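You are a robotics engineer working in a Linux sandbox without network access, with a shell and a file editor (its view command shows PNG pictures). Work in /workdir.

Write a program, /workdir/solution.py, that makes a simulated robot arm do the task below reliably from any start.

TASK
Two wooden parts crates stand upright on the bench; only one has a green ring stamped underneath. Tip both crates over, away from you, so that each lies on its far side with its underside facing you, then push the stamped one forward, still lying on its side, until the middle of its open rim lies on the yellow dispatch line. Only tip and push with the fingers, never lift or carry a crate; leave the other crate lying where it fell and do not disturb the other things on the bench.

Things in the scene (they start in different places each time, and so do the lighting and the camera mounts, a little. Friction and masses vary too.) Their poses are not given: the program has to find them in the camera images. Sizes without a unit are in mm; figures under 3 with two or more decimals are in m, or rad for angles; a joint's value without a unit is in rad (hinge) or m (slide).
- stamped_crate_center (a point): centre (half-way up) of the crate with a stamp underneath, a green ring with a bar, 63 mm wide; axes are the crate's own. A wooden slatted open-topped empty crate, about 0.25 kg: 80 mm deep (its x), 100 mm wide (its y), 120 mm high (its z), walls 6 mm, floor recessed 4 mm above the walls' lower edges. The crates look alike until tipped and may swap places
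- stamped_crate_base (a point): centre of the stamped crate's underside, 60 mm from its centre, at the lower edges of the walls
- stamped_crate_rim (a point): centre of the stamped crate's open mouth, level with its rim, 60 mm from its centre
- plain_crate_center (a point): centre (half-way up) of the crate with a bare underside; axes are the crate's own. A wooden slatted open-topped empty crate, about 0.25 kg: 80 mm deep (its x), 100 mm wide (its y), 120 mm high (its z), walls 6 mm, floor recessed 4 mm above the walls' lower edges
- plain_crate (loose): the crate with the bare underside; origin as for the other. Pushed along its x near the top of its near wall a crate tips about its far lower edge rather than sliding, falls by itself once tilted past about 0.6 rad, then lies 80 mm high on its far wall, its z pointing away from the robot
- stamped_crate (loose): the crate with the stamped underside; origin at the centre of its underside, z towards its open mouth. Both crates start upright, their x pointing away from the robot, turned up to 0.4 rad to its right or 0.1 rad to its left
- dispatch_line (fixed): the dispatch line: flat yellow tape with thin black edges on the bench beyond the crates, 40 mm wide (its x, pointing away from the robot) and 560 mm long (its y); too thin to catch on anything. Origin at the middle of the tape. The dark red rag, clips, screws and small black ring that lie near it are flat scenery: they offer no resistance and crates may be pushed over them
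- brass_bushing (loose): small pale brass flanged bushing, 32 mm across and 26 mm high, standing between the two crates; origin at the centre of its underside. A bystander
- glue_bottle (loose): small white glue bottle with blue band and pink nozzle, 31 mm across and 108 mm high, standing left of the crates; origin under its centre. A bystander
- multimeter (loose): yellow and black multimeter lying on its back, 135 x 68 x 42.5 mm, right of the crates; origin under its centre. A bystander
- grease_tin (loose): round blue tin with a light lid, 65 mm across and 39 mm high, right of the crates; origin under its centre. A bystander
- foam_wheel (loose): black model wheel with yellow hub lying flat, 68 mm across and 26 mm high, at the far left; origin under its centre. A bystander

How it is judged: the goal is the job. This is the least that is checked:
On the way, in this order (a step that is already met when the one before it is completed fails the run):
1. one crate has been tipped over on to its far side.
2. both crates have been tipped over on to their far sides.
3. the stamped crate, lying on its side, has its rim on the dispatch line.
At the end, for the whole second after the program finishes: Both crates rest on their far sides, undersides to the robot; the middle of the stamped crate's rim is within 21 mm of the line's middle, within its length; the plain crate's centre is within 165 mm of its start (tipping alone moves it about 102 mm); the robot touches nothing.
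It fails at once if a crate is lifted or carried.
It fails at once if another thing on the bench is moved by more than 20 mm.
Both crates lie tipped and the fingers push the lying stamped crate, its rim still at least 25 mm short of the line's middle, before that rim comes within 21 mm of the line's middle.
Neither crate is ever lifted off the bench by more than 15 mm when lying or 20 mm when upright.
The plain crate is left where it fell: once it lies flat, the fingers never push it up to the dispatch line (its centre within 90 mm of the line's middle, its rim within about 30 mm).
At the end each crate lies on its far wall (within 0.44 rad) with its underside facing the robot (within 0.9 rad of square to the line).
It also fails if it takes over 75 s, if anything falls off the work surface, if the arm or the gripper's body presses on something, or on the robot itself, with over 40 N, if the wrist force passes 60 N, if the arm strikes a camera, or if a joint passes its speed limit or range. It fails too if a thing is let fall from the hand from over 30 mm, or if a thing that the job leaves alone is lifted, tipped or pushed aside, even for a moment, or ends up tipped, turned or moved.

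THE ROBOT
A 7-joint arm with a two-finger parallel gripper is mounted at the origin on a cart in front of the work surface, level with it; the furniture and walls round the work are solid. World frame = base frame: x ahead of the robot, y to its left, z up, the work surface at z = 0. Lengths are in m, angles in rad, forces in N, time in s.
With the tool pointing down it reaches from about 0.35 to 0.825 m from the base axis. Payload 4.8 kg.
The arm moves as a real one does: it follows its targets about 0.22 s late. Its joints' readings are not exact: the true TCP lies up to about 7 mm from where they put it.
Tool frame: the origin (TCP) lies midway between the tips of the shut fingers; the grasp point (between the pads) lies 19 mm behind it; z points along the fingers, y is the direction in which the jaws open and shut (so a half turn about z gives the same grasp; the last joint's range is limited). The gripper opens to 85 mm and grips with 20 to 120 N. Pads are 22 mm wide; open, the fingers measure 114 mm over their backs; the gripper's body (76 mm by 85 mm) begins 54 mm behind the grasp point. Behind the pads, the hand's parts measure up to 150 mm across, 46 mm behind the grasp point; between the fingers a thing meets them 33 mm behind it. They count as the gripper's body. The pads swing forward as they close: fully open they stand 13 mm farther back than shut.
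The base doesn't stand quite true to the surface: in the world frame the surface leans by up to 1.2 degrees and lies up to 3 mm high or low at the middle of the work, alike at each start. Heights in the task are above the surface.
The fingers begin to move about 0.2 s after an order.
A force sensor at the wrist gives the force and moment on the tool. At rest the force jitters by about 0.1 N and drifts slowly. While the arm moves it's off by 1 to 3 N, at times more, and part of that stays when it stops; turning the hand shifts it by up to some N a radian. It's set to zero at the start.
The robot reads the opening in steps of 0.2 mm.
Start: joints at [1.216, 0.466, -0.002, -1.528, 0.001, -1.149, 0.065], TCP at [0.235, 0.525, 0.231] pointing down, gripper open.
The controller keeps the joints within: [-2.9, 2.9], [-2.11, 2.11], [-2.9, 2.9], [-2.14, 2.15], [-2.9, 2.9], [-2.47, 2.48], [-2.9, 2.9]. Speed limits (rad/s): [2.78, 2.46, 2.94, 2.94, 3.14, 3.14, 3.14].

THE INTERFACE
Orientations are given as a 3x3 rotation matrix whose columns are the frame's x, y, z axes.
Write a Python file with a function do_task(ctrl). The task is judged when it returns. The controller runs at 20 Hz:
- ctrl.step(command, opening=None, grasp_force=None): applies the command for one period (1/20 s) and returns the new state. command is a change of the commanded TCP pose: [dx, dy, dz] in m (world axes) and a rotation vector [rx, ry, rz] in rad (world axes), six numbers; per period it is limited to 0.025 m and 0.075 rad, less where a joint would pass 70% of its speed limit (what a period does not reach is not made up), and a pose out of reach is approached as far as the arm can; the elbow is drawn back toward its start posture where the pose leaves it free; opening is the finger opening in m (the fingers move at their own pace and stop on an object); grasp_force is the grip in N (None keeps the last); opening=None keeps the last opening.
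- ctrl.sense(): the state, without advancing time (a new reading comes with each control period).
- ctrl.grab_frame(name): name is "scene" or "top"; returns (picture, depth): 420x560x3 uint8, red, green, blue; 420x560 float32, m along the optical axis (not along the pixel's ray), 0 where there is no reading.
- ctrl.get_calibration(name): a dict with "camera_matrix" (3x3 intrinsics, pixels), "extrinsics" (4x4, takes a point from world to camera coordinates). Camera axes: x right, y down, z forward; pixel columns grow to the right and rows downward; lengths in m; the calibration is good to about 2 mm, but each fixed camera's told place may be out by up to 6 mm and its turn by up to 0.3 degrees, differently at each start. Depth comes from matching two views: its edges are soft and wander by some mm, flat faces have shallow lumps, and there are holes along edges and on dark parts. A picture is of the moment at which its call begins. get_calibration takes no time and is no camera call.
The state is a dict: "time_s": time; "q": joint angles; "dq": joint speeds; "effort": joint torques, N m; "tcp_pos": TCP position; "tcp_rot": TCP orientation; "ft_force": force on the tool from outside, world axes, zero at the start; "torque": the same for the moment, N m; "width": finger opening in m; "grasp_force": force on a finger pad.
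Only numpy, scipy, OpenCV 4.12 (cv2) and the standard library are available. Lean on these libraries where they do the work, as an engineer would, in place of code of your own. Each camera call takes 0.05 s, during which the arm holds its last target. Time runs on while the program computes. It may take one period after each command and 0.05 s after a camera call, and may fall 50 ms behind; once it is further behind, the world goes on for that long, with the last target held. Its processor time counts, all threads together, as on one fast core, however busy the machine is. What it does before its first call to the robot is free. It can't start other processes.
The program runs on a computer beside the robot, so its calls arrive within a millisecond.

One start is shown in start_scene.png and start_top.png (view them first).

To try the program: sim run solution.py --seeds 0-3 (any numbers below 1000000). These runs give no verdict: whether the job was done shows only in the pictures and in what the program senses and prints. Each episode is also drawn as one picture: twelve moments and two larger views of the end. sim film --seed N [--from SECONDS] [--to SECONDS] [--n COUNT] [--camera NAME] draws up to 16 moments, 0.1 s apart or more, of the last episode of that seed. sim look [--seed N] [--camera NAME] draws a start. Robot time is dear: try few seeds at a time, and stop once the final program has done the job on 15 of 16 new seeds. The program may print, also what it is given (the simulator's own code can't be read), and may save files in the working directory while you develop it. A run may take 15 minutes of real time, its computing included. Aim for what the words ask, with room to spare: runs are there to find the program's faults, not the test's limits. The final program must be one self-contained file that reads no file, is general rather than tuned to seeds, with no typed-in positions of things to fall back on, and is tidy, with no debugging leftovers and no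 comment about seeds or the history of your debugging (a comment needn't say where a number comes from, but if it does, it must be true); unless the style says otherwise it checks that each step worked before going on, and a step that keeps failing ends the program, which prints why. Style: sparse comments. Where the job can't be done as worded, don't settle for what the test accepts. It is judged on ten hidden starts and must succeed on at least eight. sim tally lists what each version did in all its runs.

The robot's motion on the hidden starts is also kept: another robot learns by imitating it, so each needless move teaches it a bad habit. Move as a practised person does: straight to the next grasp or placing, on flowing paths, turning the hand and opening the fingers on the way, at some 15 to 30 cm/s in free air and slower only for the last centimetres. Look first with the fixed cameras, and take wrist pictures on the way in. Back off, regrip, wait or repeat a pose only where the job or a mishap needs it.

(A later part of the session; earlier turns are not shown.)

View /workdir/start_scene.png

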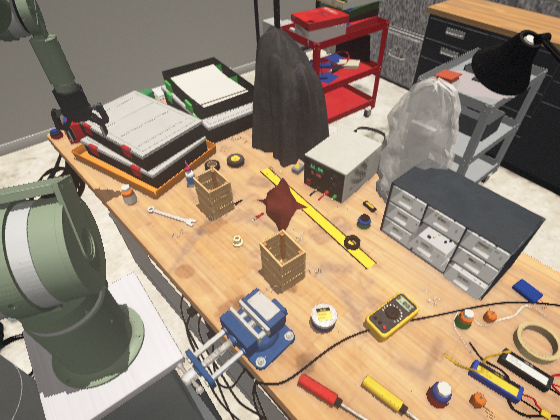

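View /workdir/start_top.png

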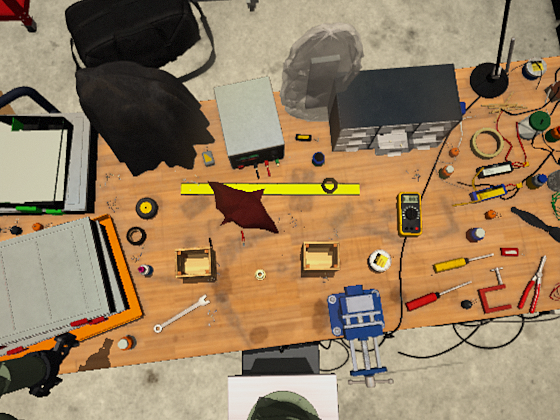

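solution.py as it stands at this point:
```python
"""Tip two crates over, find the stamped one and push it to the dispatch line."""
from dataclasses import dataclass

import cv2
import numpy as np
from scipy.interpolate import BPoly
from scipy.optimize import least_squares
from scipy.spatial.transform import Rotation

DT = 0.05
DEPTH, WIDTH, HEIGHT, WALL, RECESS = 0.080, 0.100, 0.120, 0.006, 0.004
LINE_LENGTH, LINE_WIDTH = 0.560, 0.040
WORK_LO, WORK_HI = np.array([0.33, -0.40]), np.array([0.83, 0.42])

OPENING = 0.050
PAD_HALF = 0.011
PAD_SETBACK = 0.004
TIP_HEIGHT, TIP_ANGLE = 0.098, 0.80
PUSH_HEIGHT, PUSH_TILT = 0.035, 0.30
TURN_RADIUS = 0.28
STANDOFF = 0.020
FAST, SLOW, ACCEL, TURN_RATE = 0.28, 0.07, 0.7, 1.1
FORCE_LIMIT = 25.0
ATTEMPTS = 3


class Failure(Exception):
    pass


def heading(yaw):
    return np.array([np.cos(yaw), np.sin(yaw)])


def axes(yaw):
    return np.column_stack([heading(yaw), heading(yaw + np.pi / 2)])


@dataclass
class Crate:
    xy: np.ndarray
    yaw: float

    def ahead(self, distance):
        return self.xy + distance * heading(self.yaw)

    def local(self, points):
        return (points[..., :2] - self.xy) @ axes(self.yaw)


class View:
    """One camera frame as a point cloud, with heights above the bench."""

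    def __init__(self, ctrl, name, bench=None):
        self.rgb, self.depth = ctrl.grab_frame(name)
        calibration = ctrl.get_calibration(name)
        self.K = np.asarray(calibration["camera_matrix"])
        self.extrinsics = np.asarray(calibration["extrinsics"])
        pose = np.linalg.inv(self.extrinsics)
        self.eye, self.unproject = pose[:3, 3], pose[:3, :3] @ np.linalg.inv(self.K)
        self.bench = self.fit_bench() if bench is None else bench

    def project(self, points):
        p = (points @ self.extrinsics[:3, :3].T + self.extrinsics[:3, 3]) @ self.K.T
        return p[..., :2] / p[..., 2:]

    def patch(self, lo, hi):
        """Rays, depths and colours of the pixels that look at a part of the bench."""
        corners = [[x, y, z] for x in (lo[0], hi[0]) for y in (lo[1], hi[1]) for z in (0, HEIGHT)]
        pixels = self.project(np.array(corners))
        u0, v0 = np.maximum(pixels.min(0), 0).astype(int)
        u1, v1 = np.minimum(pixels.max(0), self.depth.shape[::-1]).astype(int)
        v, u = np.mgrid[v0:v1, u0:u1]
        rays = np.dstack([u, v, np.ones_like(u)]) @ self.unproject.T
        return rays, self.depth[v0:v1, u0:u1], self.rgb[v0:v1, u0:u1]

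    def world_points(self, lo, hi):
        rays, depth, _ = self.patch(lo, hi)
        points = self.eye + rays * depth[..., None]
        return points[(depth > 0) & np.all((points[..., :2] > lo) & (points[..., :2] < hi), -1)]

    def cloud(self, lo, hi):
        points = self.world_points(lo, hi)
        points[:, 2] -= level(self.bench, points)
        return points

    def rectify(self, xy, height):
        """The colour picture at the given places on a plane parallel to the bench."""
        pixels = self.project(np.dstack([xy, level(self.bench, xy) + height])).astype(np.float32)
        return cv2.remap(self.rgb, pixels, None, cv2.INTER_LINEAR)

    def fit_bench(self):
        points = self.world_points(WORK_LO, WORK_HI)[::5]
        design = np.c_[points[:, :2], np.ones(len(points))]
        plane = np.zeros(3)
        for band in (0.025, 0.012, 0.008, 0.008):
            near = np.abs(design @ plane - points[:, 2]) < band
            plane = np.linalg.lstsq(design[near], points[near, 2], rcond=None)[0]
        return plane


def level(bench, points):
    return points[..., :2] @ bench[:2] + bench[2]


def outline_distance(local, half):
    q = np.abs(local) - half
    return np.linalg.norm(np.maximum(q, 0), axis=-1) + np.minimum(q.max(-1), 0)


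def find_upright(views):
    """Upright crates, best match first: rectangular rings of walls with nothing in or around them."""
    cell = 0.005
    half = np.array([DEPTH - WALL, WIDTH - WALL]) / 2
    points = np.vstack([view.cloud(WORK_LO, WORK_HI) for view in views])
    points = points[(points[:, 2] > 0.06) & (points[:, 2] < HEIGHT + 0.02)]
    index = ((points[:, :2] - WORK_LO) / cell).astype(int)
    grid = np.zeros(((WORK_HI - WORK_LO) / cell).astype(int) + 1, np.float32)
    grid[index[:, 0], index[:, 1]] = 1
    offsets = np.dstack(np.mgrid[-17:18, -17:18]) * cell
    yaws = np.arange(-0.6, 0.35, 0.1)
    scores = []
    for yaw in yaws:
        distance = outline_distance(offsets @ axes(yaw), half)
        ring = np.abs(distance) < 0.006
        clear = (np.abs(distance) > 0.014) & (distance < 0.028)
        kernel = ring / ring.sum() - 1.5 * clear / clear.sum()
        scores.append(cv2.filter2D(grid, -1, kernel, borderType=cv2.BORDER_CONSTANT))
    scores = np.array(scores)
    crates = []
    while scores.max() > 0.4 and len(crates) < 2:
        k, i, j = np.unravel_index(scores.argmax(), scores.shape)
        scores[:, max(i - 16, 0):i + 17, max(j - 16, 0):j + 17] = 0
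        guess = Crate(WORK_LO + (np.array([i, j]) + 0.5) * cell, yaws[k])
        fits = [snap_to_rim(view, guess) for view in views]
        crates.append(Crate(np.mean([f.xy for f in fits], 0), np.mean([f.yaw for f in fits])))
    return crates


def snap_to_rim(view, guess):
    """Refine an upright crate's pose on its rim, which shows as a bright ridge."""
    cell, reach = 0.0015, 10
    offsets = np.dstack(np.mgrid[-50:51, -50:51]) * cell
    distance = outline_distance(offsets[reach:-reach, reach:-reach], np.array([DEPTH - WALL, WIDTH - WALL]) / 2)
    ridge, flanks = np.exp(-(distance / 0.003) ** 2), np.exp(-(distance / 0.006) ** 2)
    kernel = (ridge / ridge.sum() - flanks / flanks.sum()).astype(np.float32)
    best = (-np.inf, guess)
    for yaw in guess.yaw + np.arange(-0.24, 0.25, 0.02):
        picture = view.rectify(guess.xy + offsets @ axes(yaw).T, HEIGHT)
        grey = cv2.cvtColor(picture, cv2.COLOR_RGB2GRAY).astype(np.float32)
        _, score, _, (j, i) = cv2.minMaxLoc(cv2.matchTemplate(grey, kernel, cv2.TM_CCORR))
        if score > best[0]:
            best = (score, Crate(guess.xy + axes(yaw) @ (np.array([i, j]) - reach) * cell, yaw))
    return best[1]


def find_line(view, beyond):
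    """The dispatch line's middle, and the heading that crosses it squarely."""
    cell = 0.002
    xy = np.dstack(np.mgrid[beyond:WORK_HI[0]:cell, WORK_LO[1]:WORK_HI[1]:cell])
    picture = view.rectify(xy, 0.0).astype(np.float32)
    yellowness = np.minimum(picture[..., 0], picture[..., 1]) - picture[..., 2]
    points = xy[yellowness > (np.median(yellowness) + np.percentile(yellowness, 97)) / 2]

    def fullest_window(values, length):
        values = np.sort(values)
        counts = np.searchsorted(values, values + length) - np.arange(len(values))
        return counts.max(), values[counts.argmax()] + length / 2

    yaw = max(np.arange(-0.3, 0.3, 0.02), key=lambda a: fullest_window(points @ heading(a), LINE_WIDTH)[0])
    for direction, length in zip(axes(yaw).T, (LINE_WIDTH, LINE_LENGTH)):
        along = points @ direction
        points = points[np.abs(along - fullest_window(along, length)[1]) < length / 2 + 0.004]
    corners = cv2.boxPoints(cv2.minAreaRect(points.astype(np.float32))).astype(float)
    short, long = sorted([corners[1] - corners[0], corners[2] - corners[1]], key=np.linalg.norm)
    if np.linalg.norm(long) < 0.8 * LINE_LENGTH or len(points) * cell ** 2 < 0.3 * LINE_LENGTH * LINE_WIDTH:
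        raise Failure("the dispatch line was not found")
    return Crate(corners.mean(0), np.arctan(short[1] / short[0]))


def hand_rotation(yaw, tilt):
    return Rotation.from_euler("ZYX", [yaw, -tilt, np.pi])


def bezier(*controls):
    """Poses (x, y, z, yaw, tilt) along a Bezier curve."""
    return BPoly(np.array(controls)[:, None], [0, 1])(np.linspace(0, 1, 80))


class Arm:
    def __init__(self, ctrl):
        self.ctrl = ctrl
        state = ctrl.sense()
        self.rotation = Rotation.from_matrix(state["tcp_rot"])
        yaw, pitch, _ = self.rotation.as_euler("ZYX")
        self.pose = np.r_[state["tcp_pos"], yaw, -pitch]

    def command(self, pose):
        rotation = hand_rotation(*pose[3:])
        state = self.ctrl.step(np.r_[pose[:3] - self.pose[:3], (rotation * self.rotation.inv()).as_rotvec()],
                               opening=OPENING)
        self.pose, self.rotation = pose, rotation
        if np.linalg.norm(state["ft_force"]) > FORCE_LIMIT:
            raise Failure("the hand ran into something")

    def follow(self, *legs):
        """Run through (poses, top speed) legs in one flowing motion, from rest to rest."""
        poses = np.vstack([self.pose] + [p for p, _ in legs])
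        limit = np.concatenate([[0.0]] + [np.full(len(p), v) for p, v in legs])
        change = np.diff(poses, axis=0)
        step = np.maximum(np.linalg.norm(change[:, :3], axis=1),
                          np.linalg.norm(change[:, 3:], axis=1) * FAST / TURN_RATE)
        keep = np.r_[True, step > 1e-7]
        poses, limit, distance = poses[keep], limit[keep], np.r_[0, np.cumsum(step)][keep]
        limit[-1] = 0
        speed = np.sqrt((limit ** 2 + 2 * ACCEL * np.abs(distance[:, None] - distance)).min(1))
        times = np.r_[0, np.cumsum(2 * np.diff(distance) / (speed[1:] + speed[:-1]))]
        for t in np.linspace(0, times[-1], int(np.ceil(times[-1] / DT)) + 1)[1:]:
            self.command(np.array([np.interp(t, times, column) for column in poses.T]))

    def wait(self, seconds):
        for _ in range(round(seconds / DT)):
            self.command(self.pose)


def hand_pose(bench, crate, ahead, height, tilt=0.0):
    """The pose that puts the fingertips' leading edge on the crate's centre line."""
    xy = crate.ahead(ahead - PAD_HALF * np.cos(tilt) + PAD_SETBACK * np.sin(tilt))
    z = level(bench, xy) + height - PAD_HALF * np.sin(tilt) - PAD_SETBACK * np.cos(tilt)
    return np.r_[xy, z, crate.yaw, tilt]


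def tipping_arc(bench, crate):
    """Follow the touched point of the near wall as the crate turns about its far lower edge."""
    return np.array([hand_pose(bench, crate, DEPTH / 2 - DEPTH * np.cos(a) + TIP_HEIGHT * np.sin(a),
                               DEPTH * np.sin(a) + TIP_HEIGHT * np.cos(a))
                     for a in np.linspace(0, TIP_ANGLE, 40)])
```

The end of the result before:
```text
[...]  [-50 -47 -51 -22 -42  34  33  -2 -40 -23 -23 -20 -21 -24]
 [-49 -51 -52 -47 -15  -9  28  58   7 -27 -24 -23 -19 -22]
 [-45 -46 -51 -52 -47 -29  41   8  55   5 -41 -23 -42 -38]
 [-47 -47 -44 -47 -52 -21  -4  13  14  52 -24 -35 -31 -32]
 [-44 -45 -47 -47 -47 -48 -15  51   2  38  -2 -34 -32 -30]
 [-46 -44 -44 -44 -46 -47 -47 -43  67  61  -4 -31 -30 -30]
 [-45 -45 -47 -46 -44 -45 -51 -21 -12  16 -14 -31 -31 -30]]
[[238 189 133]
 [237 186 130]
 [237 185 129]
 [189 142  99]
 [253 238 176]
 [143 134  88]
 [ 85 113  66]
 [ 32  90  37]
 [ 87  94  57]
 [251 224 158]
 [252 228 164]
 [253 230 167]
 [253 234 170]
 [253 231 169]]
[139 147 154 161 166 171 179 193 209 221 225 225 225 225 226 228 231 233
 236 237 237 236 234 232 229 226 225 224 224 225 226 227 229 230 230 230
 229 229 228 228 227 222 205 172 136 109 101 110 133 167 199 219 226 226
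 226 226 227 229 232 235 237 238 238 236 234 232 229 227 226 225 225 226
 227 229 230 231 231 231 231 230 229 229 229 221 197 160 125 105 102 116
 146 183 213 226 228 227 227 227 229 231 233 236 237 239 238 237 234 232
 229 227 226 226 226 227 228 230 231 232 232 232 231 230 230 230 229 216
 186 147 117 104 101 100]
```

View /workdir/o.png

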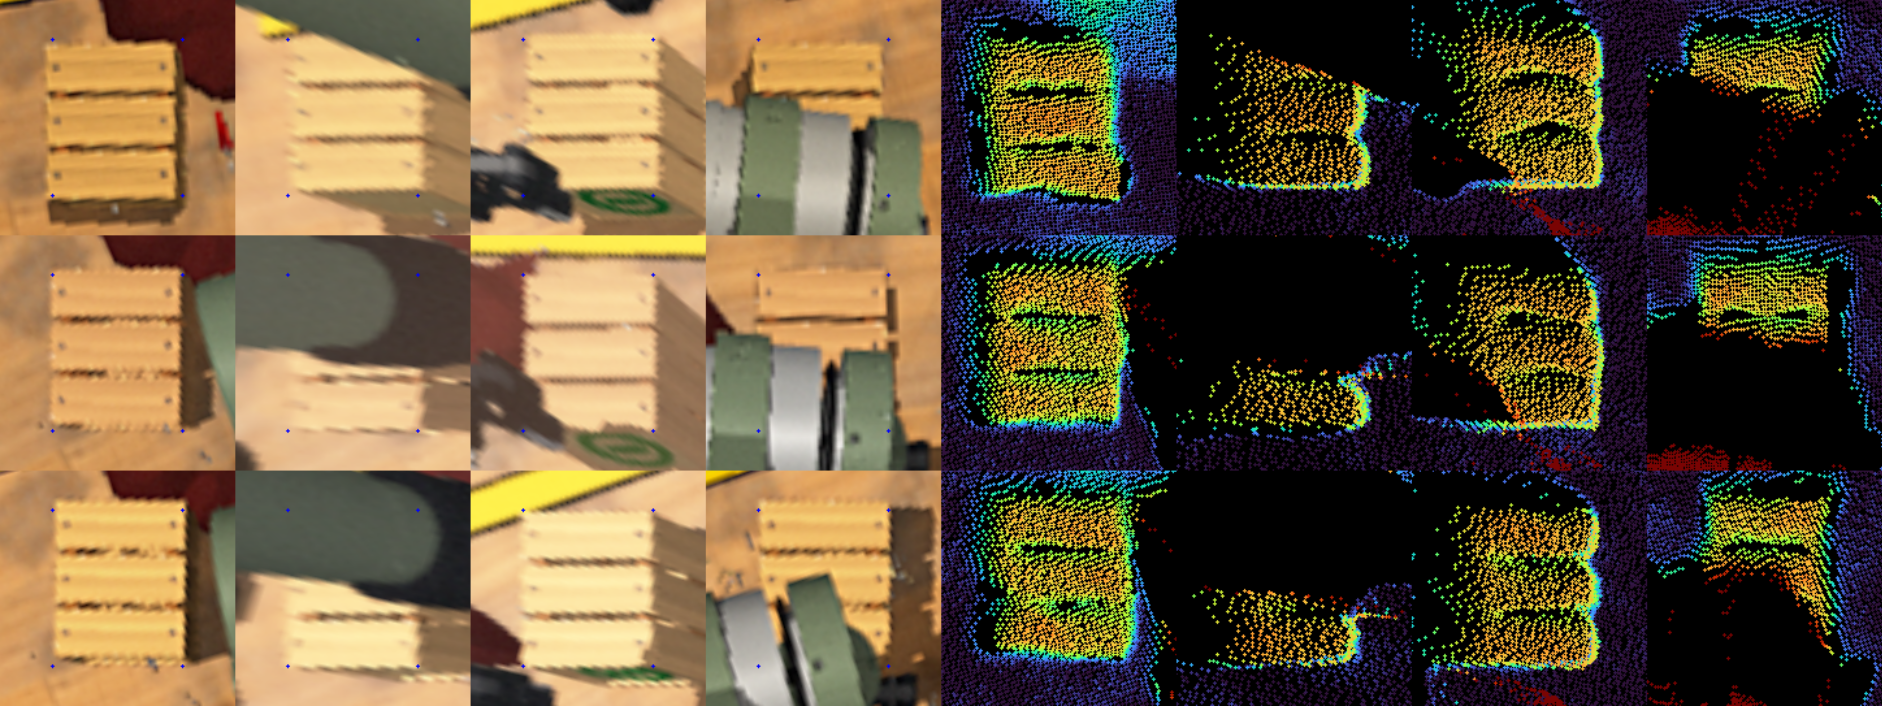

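```bash
cd /workdir; cat > solution.py <<'E'
"""Tip two crates over, find the stamped one and push it to the dispatch line."""
from dataclasses import dataclass

import cv2
import numpy as np
from scipy.interpolate import BPoly
from scipy.spatial.transform import Rotation

DEPTH, WIDTH, HEIGHT, WALL, RECESS = 0.080, 0.100, 0.120, 0.006, 0.004
SLAT_GAP_AT, SLAT_GAP = 0.021, 0.006
STAMP_RADIUS = 0.0315
LINE_LENGTH, LINE_WIDTH = 0.560, 0.040
WORK_LO, WORK_HI = np.array([0.33, -0.40]), np.array([0.83, 0.42])

OPENING = 0.050  # two spaced fingertips keep a pushed crate from spinning
PAD_HALF, PAD_SETBACK = 0.011, 0.004
TIP_HEIGHT, TIP_ANGLE = 0.098, 0.80
PUSH_HEIGHT, PUSH_TILT, TURN_RADIUS = 0.045, 0.18, 0.28
STANDOFF, HOVER_HEIGHT, TRAVEL_HEIGHT = 0.020, 0.14, 0.19

DT, LAG = 0.05, 0.25
FAST, CONTACT, TOUCH, ACCEL, TURN_RATE = 0.28, 0.11, 0.08, 0.7, 1.1
FORCE_LIMIT = 30.0
LINE_TOLERANCE = 0.012
MIN_GREEN_PIXELS, MIN_EXPOSED_PIXELS = 3, 10
ATTEMPTS = 3


class Failure(Exception):
    pass


def heading(yaw):
    return np.array([np.cos(yaw), np.sin(yaw)])


def axes(yaw):
    return np.column_stack([heading(yaw), heading(yaw + np.pi / 2)])


def square_grid(radius, cell):
    return np.dstack(np.mgrid[-radius:radius + 1, -radius:radius + 1]) * cell


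def outline_distance(local, length, width):
    """Signed distance to a centred rectangle, negative inside."""
    q = np.abs(local) - [length / 2, width / 2]
    return np.linalg.norm(np.maximum(q, 0), axis=-1) + np.minimum(q.max(-1), 0)


def level(bench, points):
    return points[..., :2] @ bench[:2] + bench[2]


@dataclass
class Place:
    """A position on the bench and a heading away from the robot."""
    xy: np.ndarray
    yaw: float

    def ahead(self, distance):
        return Place(self.xy + distance * heading(self.yaw), self.yaw)

    def local(self, points):
        return (points[..., :2] - self.xy) @ axes(self.yaw)

    def world(self, offsets):
        return self.xy + offsets @ axes(self.yaw).T


def mean_place(places):
    return Place(np.mean([p.xy for p in places], 0), np.mean([p.yaw for p in places]))


class Camera:
    """A fixed camera and its latest frame. Heights are above the bench as this camera sees it."""

    def __init__(self, ctrl, name):
        self.ctrl, self.name = ctrl, name
        calibration = ctrl.get_calibration(name)
        pose = np.linalg.inv(calibration["extrinsics"])
        self.eye = pose[:3, 3]
        self.to_pixels = calibration["camera_matrix"] @ pose[:3, :3].T
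        self.to_rays = np.linalg.inv(self.to_pixels)
        self.grab()
        self.bench = np.zeros(3)
        points = self.cloud(WORK_LO, WORK_HI)[::5]
        design = np.c_[points[:, :2], np.ones(len(points))]
        for band in (0.025, 0.012, 0.008, 0.008):
            near = np.abs(design @ self.bench - points[:, 2]) < band
            self.bench = np.linalg.lstsq(design[near], points[near, 2], rcond=None)[0]

    def grab(self):
        self.rgb, self.depth = self.ctrl.grab_frame(self.name)

    def project(self, xy, height):
        """Pixels and depths of points above the bench."""
        z = level(self.bench, xy) + height
        p = (np.concatenate([xy, z[..., None]], -1) - self.eye) @ self.to_pixels.T
        return (p[..., :2] / p[..., 2:]).astype(np.float32), p[..., 2]

    def cloud(self, lo, hi):
        corners = np.array([(x, y) for x in (lo[0], hi[0]) for y in (lo[1], hi[1])])
        pixels = np.vstack([self.project(corners, height)[0] for height in (0, HEIGHT)])
        u0, v0 = np.maximum(pixels.min(0), 0).astype(int)
        u1, v1 = np.minimum(pixels.max(0), self.depth.shape[::-1]).astype(int)
        v, u = np.nonzero(self.depth[v0:v1, u0:u1])
        u, v = u + u0, v + v0
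        points = self.eye + np.c_[u, v, np.ones_like(u)] @ self.to_rays.T * self.depth[v, u, None]
        points[:, 2] -= level(self.bench, points)
        return points[np.all((points[:, :2] > lo) & (points[:, :2] < hi), 1)]

    def rectify(self, xy, height):
        return cv2.remap(self.rgb, self.project(xy, height)[0], None, cv2.INTER_LINEAR).astype(np.float32)

    def unobstructed(self, xy, height, margin):
        """Whether nothing stands more than the margin in front of each point."""
        pixels, depth = self.project(xy, height)
        nearest = cv2.erode(np.where(self.depth > 0, self.depth, np.float32(9)), np.ones((3, 3)))
        return cv2.remap(nearest, pixels, None, cv2.INTER_NEAREST) > depth - margin


def match_footprint(cameras, lo, hi, heights, yaws, template, count):
    """The best (score, place) matches of a template to the cells occupied between two heights."""
    cell, apart = 0.005, 16
    points = np.vstack([camera.cloud(lo, hi) for camera in cameras])
    points = points[(points[:, 2] > heights[0]) & (points[:, 2] < heights[1])]
    grid = np.zeros(((hi - lo) / cell).astype(int) + 1, np.float32)
    grid[tuple(((points[:, :2] - lo) / cell).astype(int).T)] = 1
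    scores = []
    for yaw in yaws:
        filled, clear = template(square_grid(21, cell) @ axes(yaw))
        kernel = filled / filled.sum() - 1.5 * clear / clear.sum()
        scores.append(cv2.filter2D(grid, -1, kernel, borderType=cv2.BORDER_CONSTANT))
    scores, matches = np.array(scores), []
    for _ in range(count):
        k, i, j = np.unravel_index(scores.argmax(), scores.shape)
        matches.append((scores[k, i, j], Place(lo + (np.array([i, j]) + 0.5) * cell, yaws[k])))
        scores[:, max(i - apart, 0):i + apart + 1, max(j - apart, 0):j + apart + 1] = -1
    return matches


def snap(camera, guess, height, pattern):
    """Refine a place on the colour picture, where a crate's upper faces show as a bright pattern."""
    cell, reach = 0.002, 8
    offsets = square_grid(44, cell)
    bright = pattern(offsets[reach:-reach, reach:-reach]).astype(np.float32)
    kernel = cv2.GaussianBlur(bright, None, 0.8) - cv2.GaussianBlur(bright, None, 2.2)
    best = (-np.inf, guess)
    for yaw in guess.yaw + np.arange(-0.2, 0.21, 0.02):
        turned = Place(guess.xy, yaw)
        grey = cv2.cvtColor(camera.rectify(turned.world(offsets), height), cv2.COLOR_RGB2GRAY)
        grey = np.maximum(grey, 0.6 * np.median(grey[::4, ::4]))
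        _, score, _, (j, i) = cv2.minMaxLoc(cv2.matchTemplate(grey, kernel, cv2.TM_CCORR))
        if score > best[0]:
            best = (score, Place(turned.world((np.array([i, j]) - reach) * cell), yaw))
    return best[1]


def rim_distance(local):
    return outline_distance(local, DEPTH - WALL, WIDTH - WALL)


def rim_pattern(local):
    return np.clip(WALL / 2 + 0.001 - np.abs(rim_distance(local)), 0, 0.002)


def slat_pattern(local):
    from_gap = np.abs(np.abs(local[..., 0]) - SLAT_GAP_AT) - SLAT_GAP / 2
    return np.clip(np.minimum(-outline_distance(local, HEIGHT, WIDTH), from_gap) + 0.001, 0, 0.002)


def upright_template(local):
    distance = rim_distance(local)
    return np.abs(distance) < 0.006, (np.abs(distance) > 0.014) & (distance < 0.028)


def lying_template(local):
    distance = outline_distance(local, HEIGHT, WIDTH)
    return distance < 0, (distance > 0.003) & (distance < 0.022)


def find_upright(cameras, lo, hi, count):
    matches = match_footprint(cameras, lo, hi, (0.06, HEIGHT + 0.02), np.arange(-0.7, 0.45, 0.1),
                              upright_template, count)
    return [place for score, place in matches if score > 0.35]


def clearest(cameras, place, height):
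    patch = place.world(square_grid(5, 0.01))
    return max(cameras, key=lambda camera: camera.unobstructed(patch, height, 0.04).mean())


def find_lying(cameras, expected):
    """The centre of the crate lying near the expected place, or None."""
    [(score, guess)] = match_footprint(cameras, expected.xy - 0.12, expected.xy + 0.12, (0.055, DEPTH + 0.015),
                                       expected.yaw + np.arange(-0.3, 0.35, 0.1), lying_template, 1)
    camera = clearest(cameras, guess, DEPTH)
    points = camera.cloud(guess.xy - 0.03, guess.xy + 0.03)
    heights = points[points[:, 2] < HEIGHT + 0.01, 2]
    if score < 0.4 or len(heights) < 20 or abs(np.median(heights) - DEPTH) > 0.015:
        return None
    return snap(camera, guess, DEPTH, slat_pattern)


def find_line(camera, beyond):
    """The dispatch line's middle, headed squarely across it."""
    cell = 0.002
    xy = np.dstack(np.mgrid[beyond:WORK_HI[0]:cell, WORK_LO[1]:WORK_HI[1]:cell])
    picture = camera.rectify(xy, 0.0)
    yellowness = picture[..., :2].min(-1) - picture[..., 2]
    points = xy[yellowness >= np.percentile(yellowness, [50, 97]).mean()]

    def fullest_window(values, length):
        values = np.sort(values)
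        counts = np.searchsorted(values, values + length) - np.arange(len(values))
        return counts.max(), values[counts.argmax()] + length / 2

    yaw = max(np.arange(-0.3, 0.3, 0.02), key=lambda a: fullest_window(points @ heading(a), LINE_WIDTH)[0])
    for direction, length in zip(axes(yaw).T, (LINE_WIDTH, LINE_LENGTH)):
        along = points @ direction
        points = points[np.abs(along - fullest_window(along, length)[1]) < length / 2 + 0.004]
    corners = cv2.boxPoints(cv2.minAreaRect(points.astype(np.float32))).astype(float)
    short, long = sorted([corners[1] - corners[0], corners[2] - corners[1]], key=np.linalg.norm)
    if np.linalg.norm(long) < 0.8 * LINE_LENGTH or len(points) * cell ** 2 < 0.3 * LINE_LENGTH * LINE_WIDTH:
        raise Failure("the dispatch line was not found")
    return Place(corners.mean(0), np.arctan(short[1] / short[0]))


def inspect_underside(camera, crate):
    """Pixels of a lying crate's stamp area that are green, and pixels of it that are in sight."""
    floor = crate.ahead(RECESS - HEIGHT / 2)
    face = square_grid(24, 0.0015)
    xy, height = floor.world(face[..., :1] * [0, 1]), DEPTH / 2 + face[..., 1]
    in_disc = np.linalg.norm(face, axis=-1) < STAMP_RADIUS
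    in_sight = in_disc & camera.unobstructed(xy, height, 0.08)
    if not in_sight.any():
        return 0, 0.0
    pixels = camera.project(xy, height)[0]
    mask = np.zeros(camera.depth.shape, np.uint8)
    mask[tuple(pixels[in_sight].round().astype(int).T[::-1])] = 1
    red, green, blue = camera.rgb[cv2.dilate(mask, np.ones((5, 5))) > 0].T + 1.0
    wood = camera.rectify(crate.world(square_grid(8, 0.012)), DEPTH) + 1.0
    greens = (green > 1.25 * np.median(wood[..., 1] / wood[..., 0]) * red) & (green > 1.3 * blue)

    # At a grazing view the walls hide much of the recessed floor.
    sight = np.r_[floor.local(camera.eye), camera.eye[2] - DEPTH / 2]
    at_mouth = face + sight[1:] * RECESS / max(-sight[0], 1e-6)
    in_sight &= outline_distance(at_mouth, WIDTH - 2 * WALL, DEPTH - 2 * WALL) < 0
    disc_area = cv2.contourArea(cv2.convexHull(pixels[in_disc]))
    return int(greens.sum()), disc_area * in_sight.sum() / in_disc.sum()


def find_stamped(cameras, crates):
    """The crate that shows green, or else the fellow of one that is seen to be bare, or None."""
    green, exposed = np.array([[inspect_underside(camera, crate) for camera in cameras]
                               for crate in crates]).max(1).T
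    if green.max() >= MIN_GREEN_PIXELS:
        return crates[green.argmax()]
    if exposed.max() >= MIN_EXPOSED_PIXELS:
        return crates[exposed.argmin()]
    return None


def hand_rotation(yaw, tilt):
    return Rotation.from_euler("ZYX", [yaw, -tilt, np.pi])


def bezier(*controls):
    return BPoly(np.array(controls)[:, None], [0, 1])(np.linspace(0, 1, 80))


class Arm:
    """Moves the hand through poses (x, y, z, yaw, tilt)."""

    def __init__(self, ctrl):
        self.ctrl = ctrl
        state = ctrl.sense()
        self.rotation = Rotation.from_matrix(state["tcp_rot"])
        yaw, pitch, _ = self.rotation.as_euler("ZYX")
        self.pose = np.r_[state["tcp_pos"], yaw, -pitch]

    def command(self, pose):
        rotation = hand_rotation(*pose[3:])
        change = np.r_[pose[:3] - self.pose[:3], (rotation * self.rotation.inv()).as_rotvec()]
        state = self.ctrl.step(change, opening=OPENING)
        self.pose, self.rotation = pose, rotation
        if np.linalg.norm(state["ft_force"]) > FORCE_LIMIT:
            self.ctrl.step(np.r_[state["tcp_pos"] - pose[:3], 0, 0, 0])
            raise Failure("the hand ran into something")

    def follow(self, *legs):
        """Run through (poses, top speed) legs in one flowing motion, from rest to rest."""
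        poses = np.vstack([self.pose] + [leg for leg, _ in legs])
        limit = np.concatenate([[0.0]] + [np.full(len(leg), speed) for leg, speed in legs])
        change = np.diff(poses, axis=0)
        step = np.maximum(np.linalg.norm(change[:, :3], axis=1),
                          np.linalg.norm(change[:, 3:], axis=1) * FAST / TURN_RATE)
        keep = np.r_[True, step > 1e-7]
        poses, limit, distance = poses[keep], limit[keep], np.r_[0, np.cumsum(step)][keep]
        limit[-1] = 0
        speed = np.sqrt((limit ** 2 + 2 * ACCEL * np.abs(distance[:, None] - distance)).min(1))
        times = np.r_[0, np.cumsum(2 * np.diff(distance) / (speed[1:] + speed[:-1]))]
        for t in np.linspace(0, times[-1], int(np.ceil(times[-1] / DT)) + 1)[1:]:
            self.command(np.array([np.interp(t, times, column) for column in poses.T]))

    def settle(self):
        for _ in range(round(LAG / DT)):
            self.command(self.pose)


class Job:
    def __init__(self, ctrl):
        self.cameras = [Camera(ctrl, "top"), Camera(ctrl, "scene")]
        self.top = self.cameras[0]
        self.bench = np.mean([camera.bench for camera in self.cameras], 0)
        self.arm = Arm(ctrl)

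    def look(self):
        for camera in self.cameras:
            camera.grab()

    def survey(self):
        """Find the crates, nearest to the hand first, and shift the cameras to agree on them."""
        guesses = find_upright(self.cameras, WORK_LO, WORK_HI, 2)
        if len(guesses) < 2:
            raise Failure("two upright crates were not found")
        seen = [[snap(camera, guess, HEIGHT, rim_pattern) for guess in guesses] for camera in self.cameras]
        crates = [mean_place(places) for places in zip(*seen)]
        for camera, places in zip(self.cameras, seen):
            camera.eye[:2] += mean_place(crates).xy - mean_place(places).xy
        return sorted(crates, key=lambda crate: np.linalg.norm(crate.xy - self.arm.pose[:2]))

    def hand_pose(self, place, ahead, height, tilt=0.0):
        """The pose with the fingertips' leading edge at a height, some way ahead of a place."""
        xy = place.ahead(ahead - PAD_HALF * np.cos(tilt) + PAD_SETBACK * np.sin(tilt)).xy
        z = level(self.bench, xy) + height - PAD_HALF * np.sin(tilt) - PAD_SETBACK * np.cos(tilt)
        return np.r_[xy, z, place.yaw, tilt]

    def approach(self, crate, draw_back):
        """The leg that swoops down behind an upright crate's near wall."""
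        wall = crate.ahead(-DEPTH / 2)
        leave = self.arm.pose.copy()
        leave[:2] -= draw_back * heading(leave[3])
        leave[2] = max(leave[2], TRAVEL_HEIGHT)
        return bezier(self.arm.pose, leave,
                      self.hand_pose(wall, -STANDOFF - 0.025, TRAVEL_HEIGHT),
                      self.hand_pose(wall, -STANDOFF - 0.012, TIP_HEIGHT + 0.02),
                      self.hand_pose(wall, -STANDOFF, TIP_HEIGHT + 0.004)), FAST

    def stroke(self, crate):
        """The legs that touch the near wall and follow it as the crate turns about its far lower edge."""
        wall, pivot = crate.ahead(-DEPTH / 2), crate.ahead(DEPTH / 2)
        arc = np.array([self.hand_pose(pivot, *axes(-angle) @ [-DEPTH, TIP_HEIGHT])
                        for angle in np.linspace(0, TIP_ANGLE, 40)])
        return (bezier(self.hand_pose(wall, -STANDOFF, TIP_HEIGHT + 0.004), arc[0]), TOUCH), (arc, CONTACT)

    def find_fallen(self, cameras, crate):
        return find_lying(cameras, crate.ahead((DEPTH + HEIGHT) / 2))

    def find_still_standing(self, crate):
        self.arm.settle()
        self.look()
        found = find_upright(self.cameras, crate.xy - 0.14, crate.xy + 0.14, 1)
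        if not found:
            raise Failure("a crate is neither upright nor lying where it should have fallen")
        return snap(clearest(self.cameras, found[0], HEIGHT), found[0], HEIGHT, rim_pattern)

    def tip_first(self, crate, following):
        """Tip a crate, and check on it from behind the following one, where the arm no longer hides it."""
        for attempt in range(ATTEMPTS):
            self.arm.follow(self.approach(crate, 0.02 if attempt else 0.0), *self.stroke(crate))
            self.arm.follow(self.approach(following, 0.08))
            self.top.grab()
            fallen = self.find_fallen([self.top], crate)
            if fallen is None:
                self.arm.settle()
                self.look()
                fallen = self.find_fallen(self.cameras, crate)
            if fallen:
                return fallen
            crate = self.find_still_standing(crate)
        raise Failure("the first crate would not tip over")

    def tip_second(self, crate):
        for attempt in range(ATTEMPTS):
            lead_in = [self.approach(crate, 0.08)] if attempt else []
            self.arm.follow(*lead_in, *self.stroke(crate))
            hover = self.hand_pose(crate, DEPTH / 2 - STANDOFF, HOVER_HEIGHT, PUSH_TILT / 2)
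            self.arm.follow((bezier(self.arm.pose, hover), CONTACT))
            self.look()
            fallen = self.find_fallen(self.cameras, crate)
            if fallen:
                return fallen
            crate = self.find_still_standing(crate)
        raise Failure("the second crate would not tip over")

    def choose(self, crates):
        stamped = find_stamped(self.cameras, crates)
        if stamped is None:
            aside = self.hand_pose(crates[0], -HEIGHT / 2 - 3 * STANDOFF, TRAVEL_HEIGHT)
            self.arm.follow((bezier(self.arm.pose, aside), FAST))
            self.arm.settle()
            self.look()
            stamped = find_stamped(self.cameras, crates)
        if stamped is None:
            raise Failure("neither underside can be seen well enough to tell which is stamped")
        return stamped

    def push(self, crate, line):
        """Push on the underside, steering the crate square to the line; returns where it should end."""
        step = 0.001
        bases = [crate.ahead(-HEIGHT / 2)]
        while line.local(bases[-1].ahead(HEIGHT).xy)[0] < -step / 2:
            base = bases[-1].ahead(step)
            base.yaw += np.clip(line.yaw - base.yaw, -step / TURN_RADIUS, step / TURN_RADIUS)
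            bases.append(base)

        def behind(base, gap, height=PUSH_HEIGHT):
            return self.hand_pose(base, -gap, height, PUSH_TILT)

        first, last = bases[0], bases[-1]
        above = behind(first, STANDOFF + 0.01, min(HOVER_HEIGHT, self.arm.pose[2]))
        ready = behind(first, STANDOFF / 2)
        self.arm.follow((bezier(self.arm.pose, above, behind(first, STANDOFF + 0.012), ready), FAST),
                        (bezier(ready, behind(first, -RECESS)), TOUCH),
                        (np.array([behind(base, -RECESS) for base in bases]), CONTACT))
        self.arm.follow((bezier(self.arm.pose, behind(last, 0.04), behind(last, 0.05, DEPTH + 0.02)), FAST))
        self.arm.settle()
        return last.ahead(HEIGHT / 2)

    def dispatch(self, crate, line):
        for _ in range(ATTEMPTS):
            expected = self.push(crate, line)
            self.look()
            crate = find_lying(self.cameras, expected)
            if crate is None:
                raise Failure("the stamped crate was lost from sight after the push")
            past, along = line.local(crate.ahead(HEIGHT / 2).xy)
            if past > LINE_TOLERANCE or abs(along) > LINE_LENGTH / 2:
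                raise Failure(f"the rim ended {past * 1000:+.0f} mm past the line, {along * 1000:+.0f} mm along it")
            if past > -LINE_TOLERANCE:
                if max(inspect_underside(camera, crate)[0] for camera in self.cameras) < MIN_GREEN_PIXELS:
                    raise Failure("the crate on the line shows no stamp")
                return past
        raise Failure("the stamped crate keeps stopping short of the line")

    def run(self):
        first, second = self.survey()
        line = find_line(self.top, max(first.xy[0], second.xy[0]) + DEPTH)
        fallen = [self.tip_first(first, second), self.tip_second(second)]
        past = self.dispatch(self.choose(fallen), line)
        print(f"Done: the stamped crate's rim is {past * 1000:+.0f} mm from the middle of the line.")


def do_task(ctrl):
    try:
        Job(ctrl).run()
    except Failure as failure:
        print(f"Stopped: {failure}.")
E
cat > t3.py <<'E'
import pickle,glob,cv2,numpy as np,time
import solution as S
from solution import *
np.set_printoptions(precision=3,suppress=True)
class C:
    def __init__(s,fr): s.fr=fr;s.tag=''
    def g(s,n): return [x for x in s.fr if x[0]==s.tag and x[1]==n][0]
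    def grab_frame(s,n): return s.g(n)[2]
    def get_calibration(s,n): return s.g(n)[3]
    def sense(s): return s.fr[0][4]
mf=S.match_footprint
def m2(*a):
    r=mf(*a);print('      sc',[(round(float(s),2),p.xy,round(p.yaw,2)) for s,p in r]);return r
S.match_footprint=m2
for f in sorted(glob.glob('data/r*')):
    fr,st,cr=pickle.load(open(f,'rb'));c=C(fr);j=Job(c);cs=j.survey();line=find_line(j.top,.56);print(cs,line,find_line(j.cameras[1],.56))
    print('upright as lying',[find_lying(j.cameras,k) for k in cs],[j.find_fallen(j.cameras,k) for k in cs])
    c.tag='fall';j.look()
    t=time.process_time();L=[j.find_fallen(j.cameras,k) for k in cs];print(time.process_time()-t)
    print('lying as upright',[find_upright(j.cameras,k.xy-.14,k.xy+.14,1) for k in cs])
    for k,l in zip(cs,L): print(' lying',k.local(l.xy),l.yaw-k.yaw,[inspect_underside(cam,l) for cam in j.cameras])
    t=time.process_time();find_stamped(j.cameras,L);print(time.process_time()-t)
    c.tag='end';j.look()
    for cams in([j.top],j.cameras[1:]):
        e=find_lying(cams,Place(L[1].ahead(.09).xy,line.yaw));print(' end',e and (line.local(e.ahead(.06).xy),e.yaw-line.yaw,inspect_underside(cams[0],e)))
E
python3 t3.py | sed 's/array//g;s/np.float64//g'
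```

```text
      sc [(0.83, ([0.468, 0.203]), (-0.2)), (0.79, ([ 0.473, -0.128]), (-0.2))]
[Place(xy=([0.469, 0.204]), yaw=(-0.14000000000000018)), Place(xy=([ 0.474, -0.13 ]), yaw=(-0.20000000000000018))] Place(xy=([0.718, 0.061]), yaw=(0.05467222816828375)) Place(xy=([0.719, 0.063]), yaw=(0.05379381785257284))
      sc [(0.36, ([0.476, 0.207]), (0.16))]
      sc [(0.31, ([ 0.472, -0.132]), (-0.1))]
      sc [(0.3, ([0.475, 0.208]), (-0.44))]
      sc [(0.2, ([ 0.5  , -0.137]), (-0.2))]
upright as lying [None, None] [None, None]
      sc [(0.85, ([0.57 , 0.188]), (-0.14))]
      sc [(0.75, ([ 0.575, -0.152]), (-0.2))]
0.0902774260000001
      sc [(0.37, ([0.556, 0.192]), (-0.1))]
      sc [(0.3, ([ 0.567, -0.147]), (-0.1))]
lying as upright [[Place(xy=([0.556, 0.192]), yaw=(-0.10000000000000009))], []]
 lying [0.101 0.002] 0.019999999999999934 [(0, (14.294788646343786)), (0, (59.164635358076495))]
 lying [0.101 0.   ] 0.019999999999999934 [(0, 0.0), (89, (107.54562775691709))]
0.00953595500000004
      sc [(0.85, ([ 0.664, -0.144]), (0.05))]
 end (([-0.007, -0.197]), (-5.551115123125783e-17), (26, (19.239005607821714)))
      sc [(0.76, ([ 0.664, -0.144]), (0.05))]
 end (([-0.007, -0.197]), (-5.551115123125783e-17), (71, (95.28110410604701)))
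      sc [(0.86, ([ 0.473, -0.048]), (-0.0)), (0.71, ([0.478, 0.247]), (-0.4))]
[Place(xy=([0.482, 0.247]), yaw=(-0.41000000000000014)), Place(xy=([ 0.476, -0.047]), yaw=(-0.0500000000000002))] Place(xy=([0.726, 0.029]), yaw=(-0.061776759047462326)) Place(xy=([0.728, 0.031]), yaw=(-0.06241858422084386))
      sc [(0.29, ([0.479, 0.249]), (-0.21))]
      sc [(0.33, ([ 0.483, -0.049]), (-0.05))]
      sc [(0.28, ([0.481, 0.254]), (-0.71))]
      sc [(0.22, ([ 0.498, -0.054]), (-0.35))]
upright as lying [None, None] [None, None]
      sc [(0.84, ([0.576, 0.204]), (-0.41))]
      sc [(0.78, ([ 0.578, -0.054]), (0.05))]
0.07999694799999979
      sc [(0.32, ([0.569, 0.209]), (-0.4))]
      sc [(0.3, ([ 0.568, -0.054]), (-0.1))]
lying as upright [[], []]
 lying [0.103 0.001] -5.551115123125783e-17 [(0, (0.0)), (0, (0.0))]
 lying [ 0.103 -0.   ] -2.7755575615628914e-17 [(0, (0.9163459472589867)), (82, (112.64943384952943))]
0.011406722999999896
      sc [(0.91, ([ 0.66 , -0.059]), (-0.06))]
 end (([-0.004, -0.09 ]), (-5.551115123125783e-17), (57, (48.94966426492554)))
      sc [(0.73, ([ 0.655, -0.059]), (-0.06))]
 end (([-0.003, -0.088]), (-5.551115123125783e-17), (87, (125.75166487340374)))
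      sc [(0.83, ([ 0.468, -0.068]), (-0.4)), (0.74, ([0.478, 0.233]), (-0.4))]
[Place(xy=([0.479, 0.236]), yaw=(-0.3300000000000002)), Place(xy=([ 0.472, -0.068]), yaw=(-0.3700000000000001))] Place(xy=([0.71 , 0.035]), yaw=(-0.04874215900380818)) Place(xy=([0.712, 0.038]), yaw=(-0.04860996096064592))
      sc [(0.32, ([0.486, 0.234]), (-0.03))]
      sc [(0.33, ([ 0.464, -0.071]), (-0.37))]
      sc [(0.26, ([0.481, 0.236]), (-0.63))]
      sc [(0.25, ([ 0.472, -0.072]), (-0.37))]
upright as lying [None, None] [None, None]
      sc [(0.84, ([0.576, 0.201]), (-0.33))]
      sc [(0.81, ([ 0.567, -0.107]), (-0.37))]
0.0818456030000001
      sc [(0.28, ([0.566, 0.204]), (-0.3))]
      sc [(0.28, ([ 0.554, -0.101]), (-0.4))]
lying as upright [[], []]
 lying [ 0.103 -0.002] -5.551115123125783e-17 [(0, (6.1225809228962484)), (0, (9.561021885609456))]
 lying [ 0.103 -0.001] -5.551115123125783e-17 [(10, (1.8450778086041832)), (48, (46.783367938847114))]
0.011312654999999783
      sc [(0.86, ([ 0.649, -0.117]), (-0.05))]
 end (([ 0.004, -0.152]), (-0.060000000000000026), (46, (49.90555601582711)))
      sc [(0.78, ([ 0.649, -0.112]), (-0.15))]
 end (([ 0.004, -0.151]), (-0.06000000000000011), (95, (123.3610359169104)))
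```

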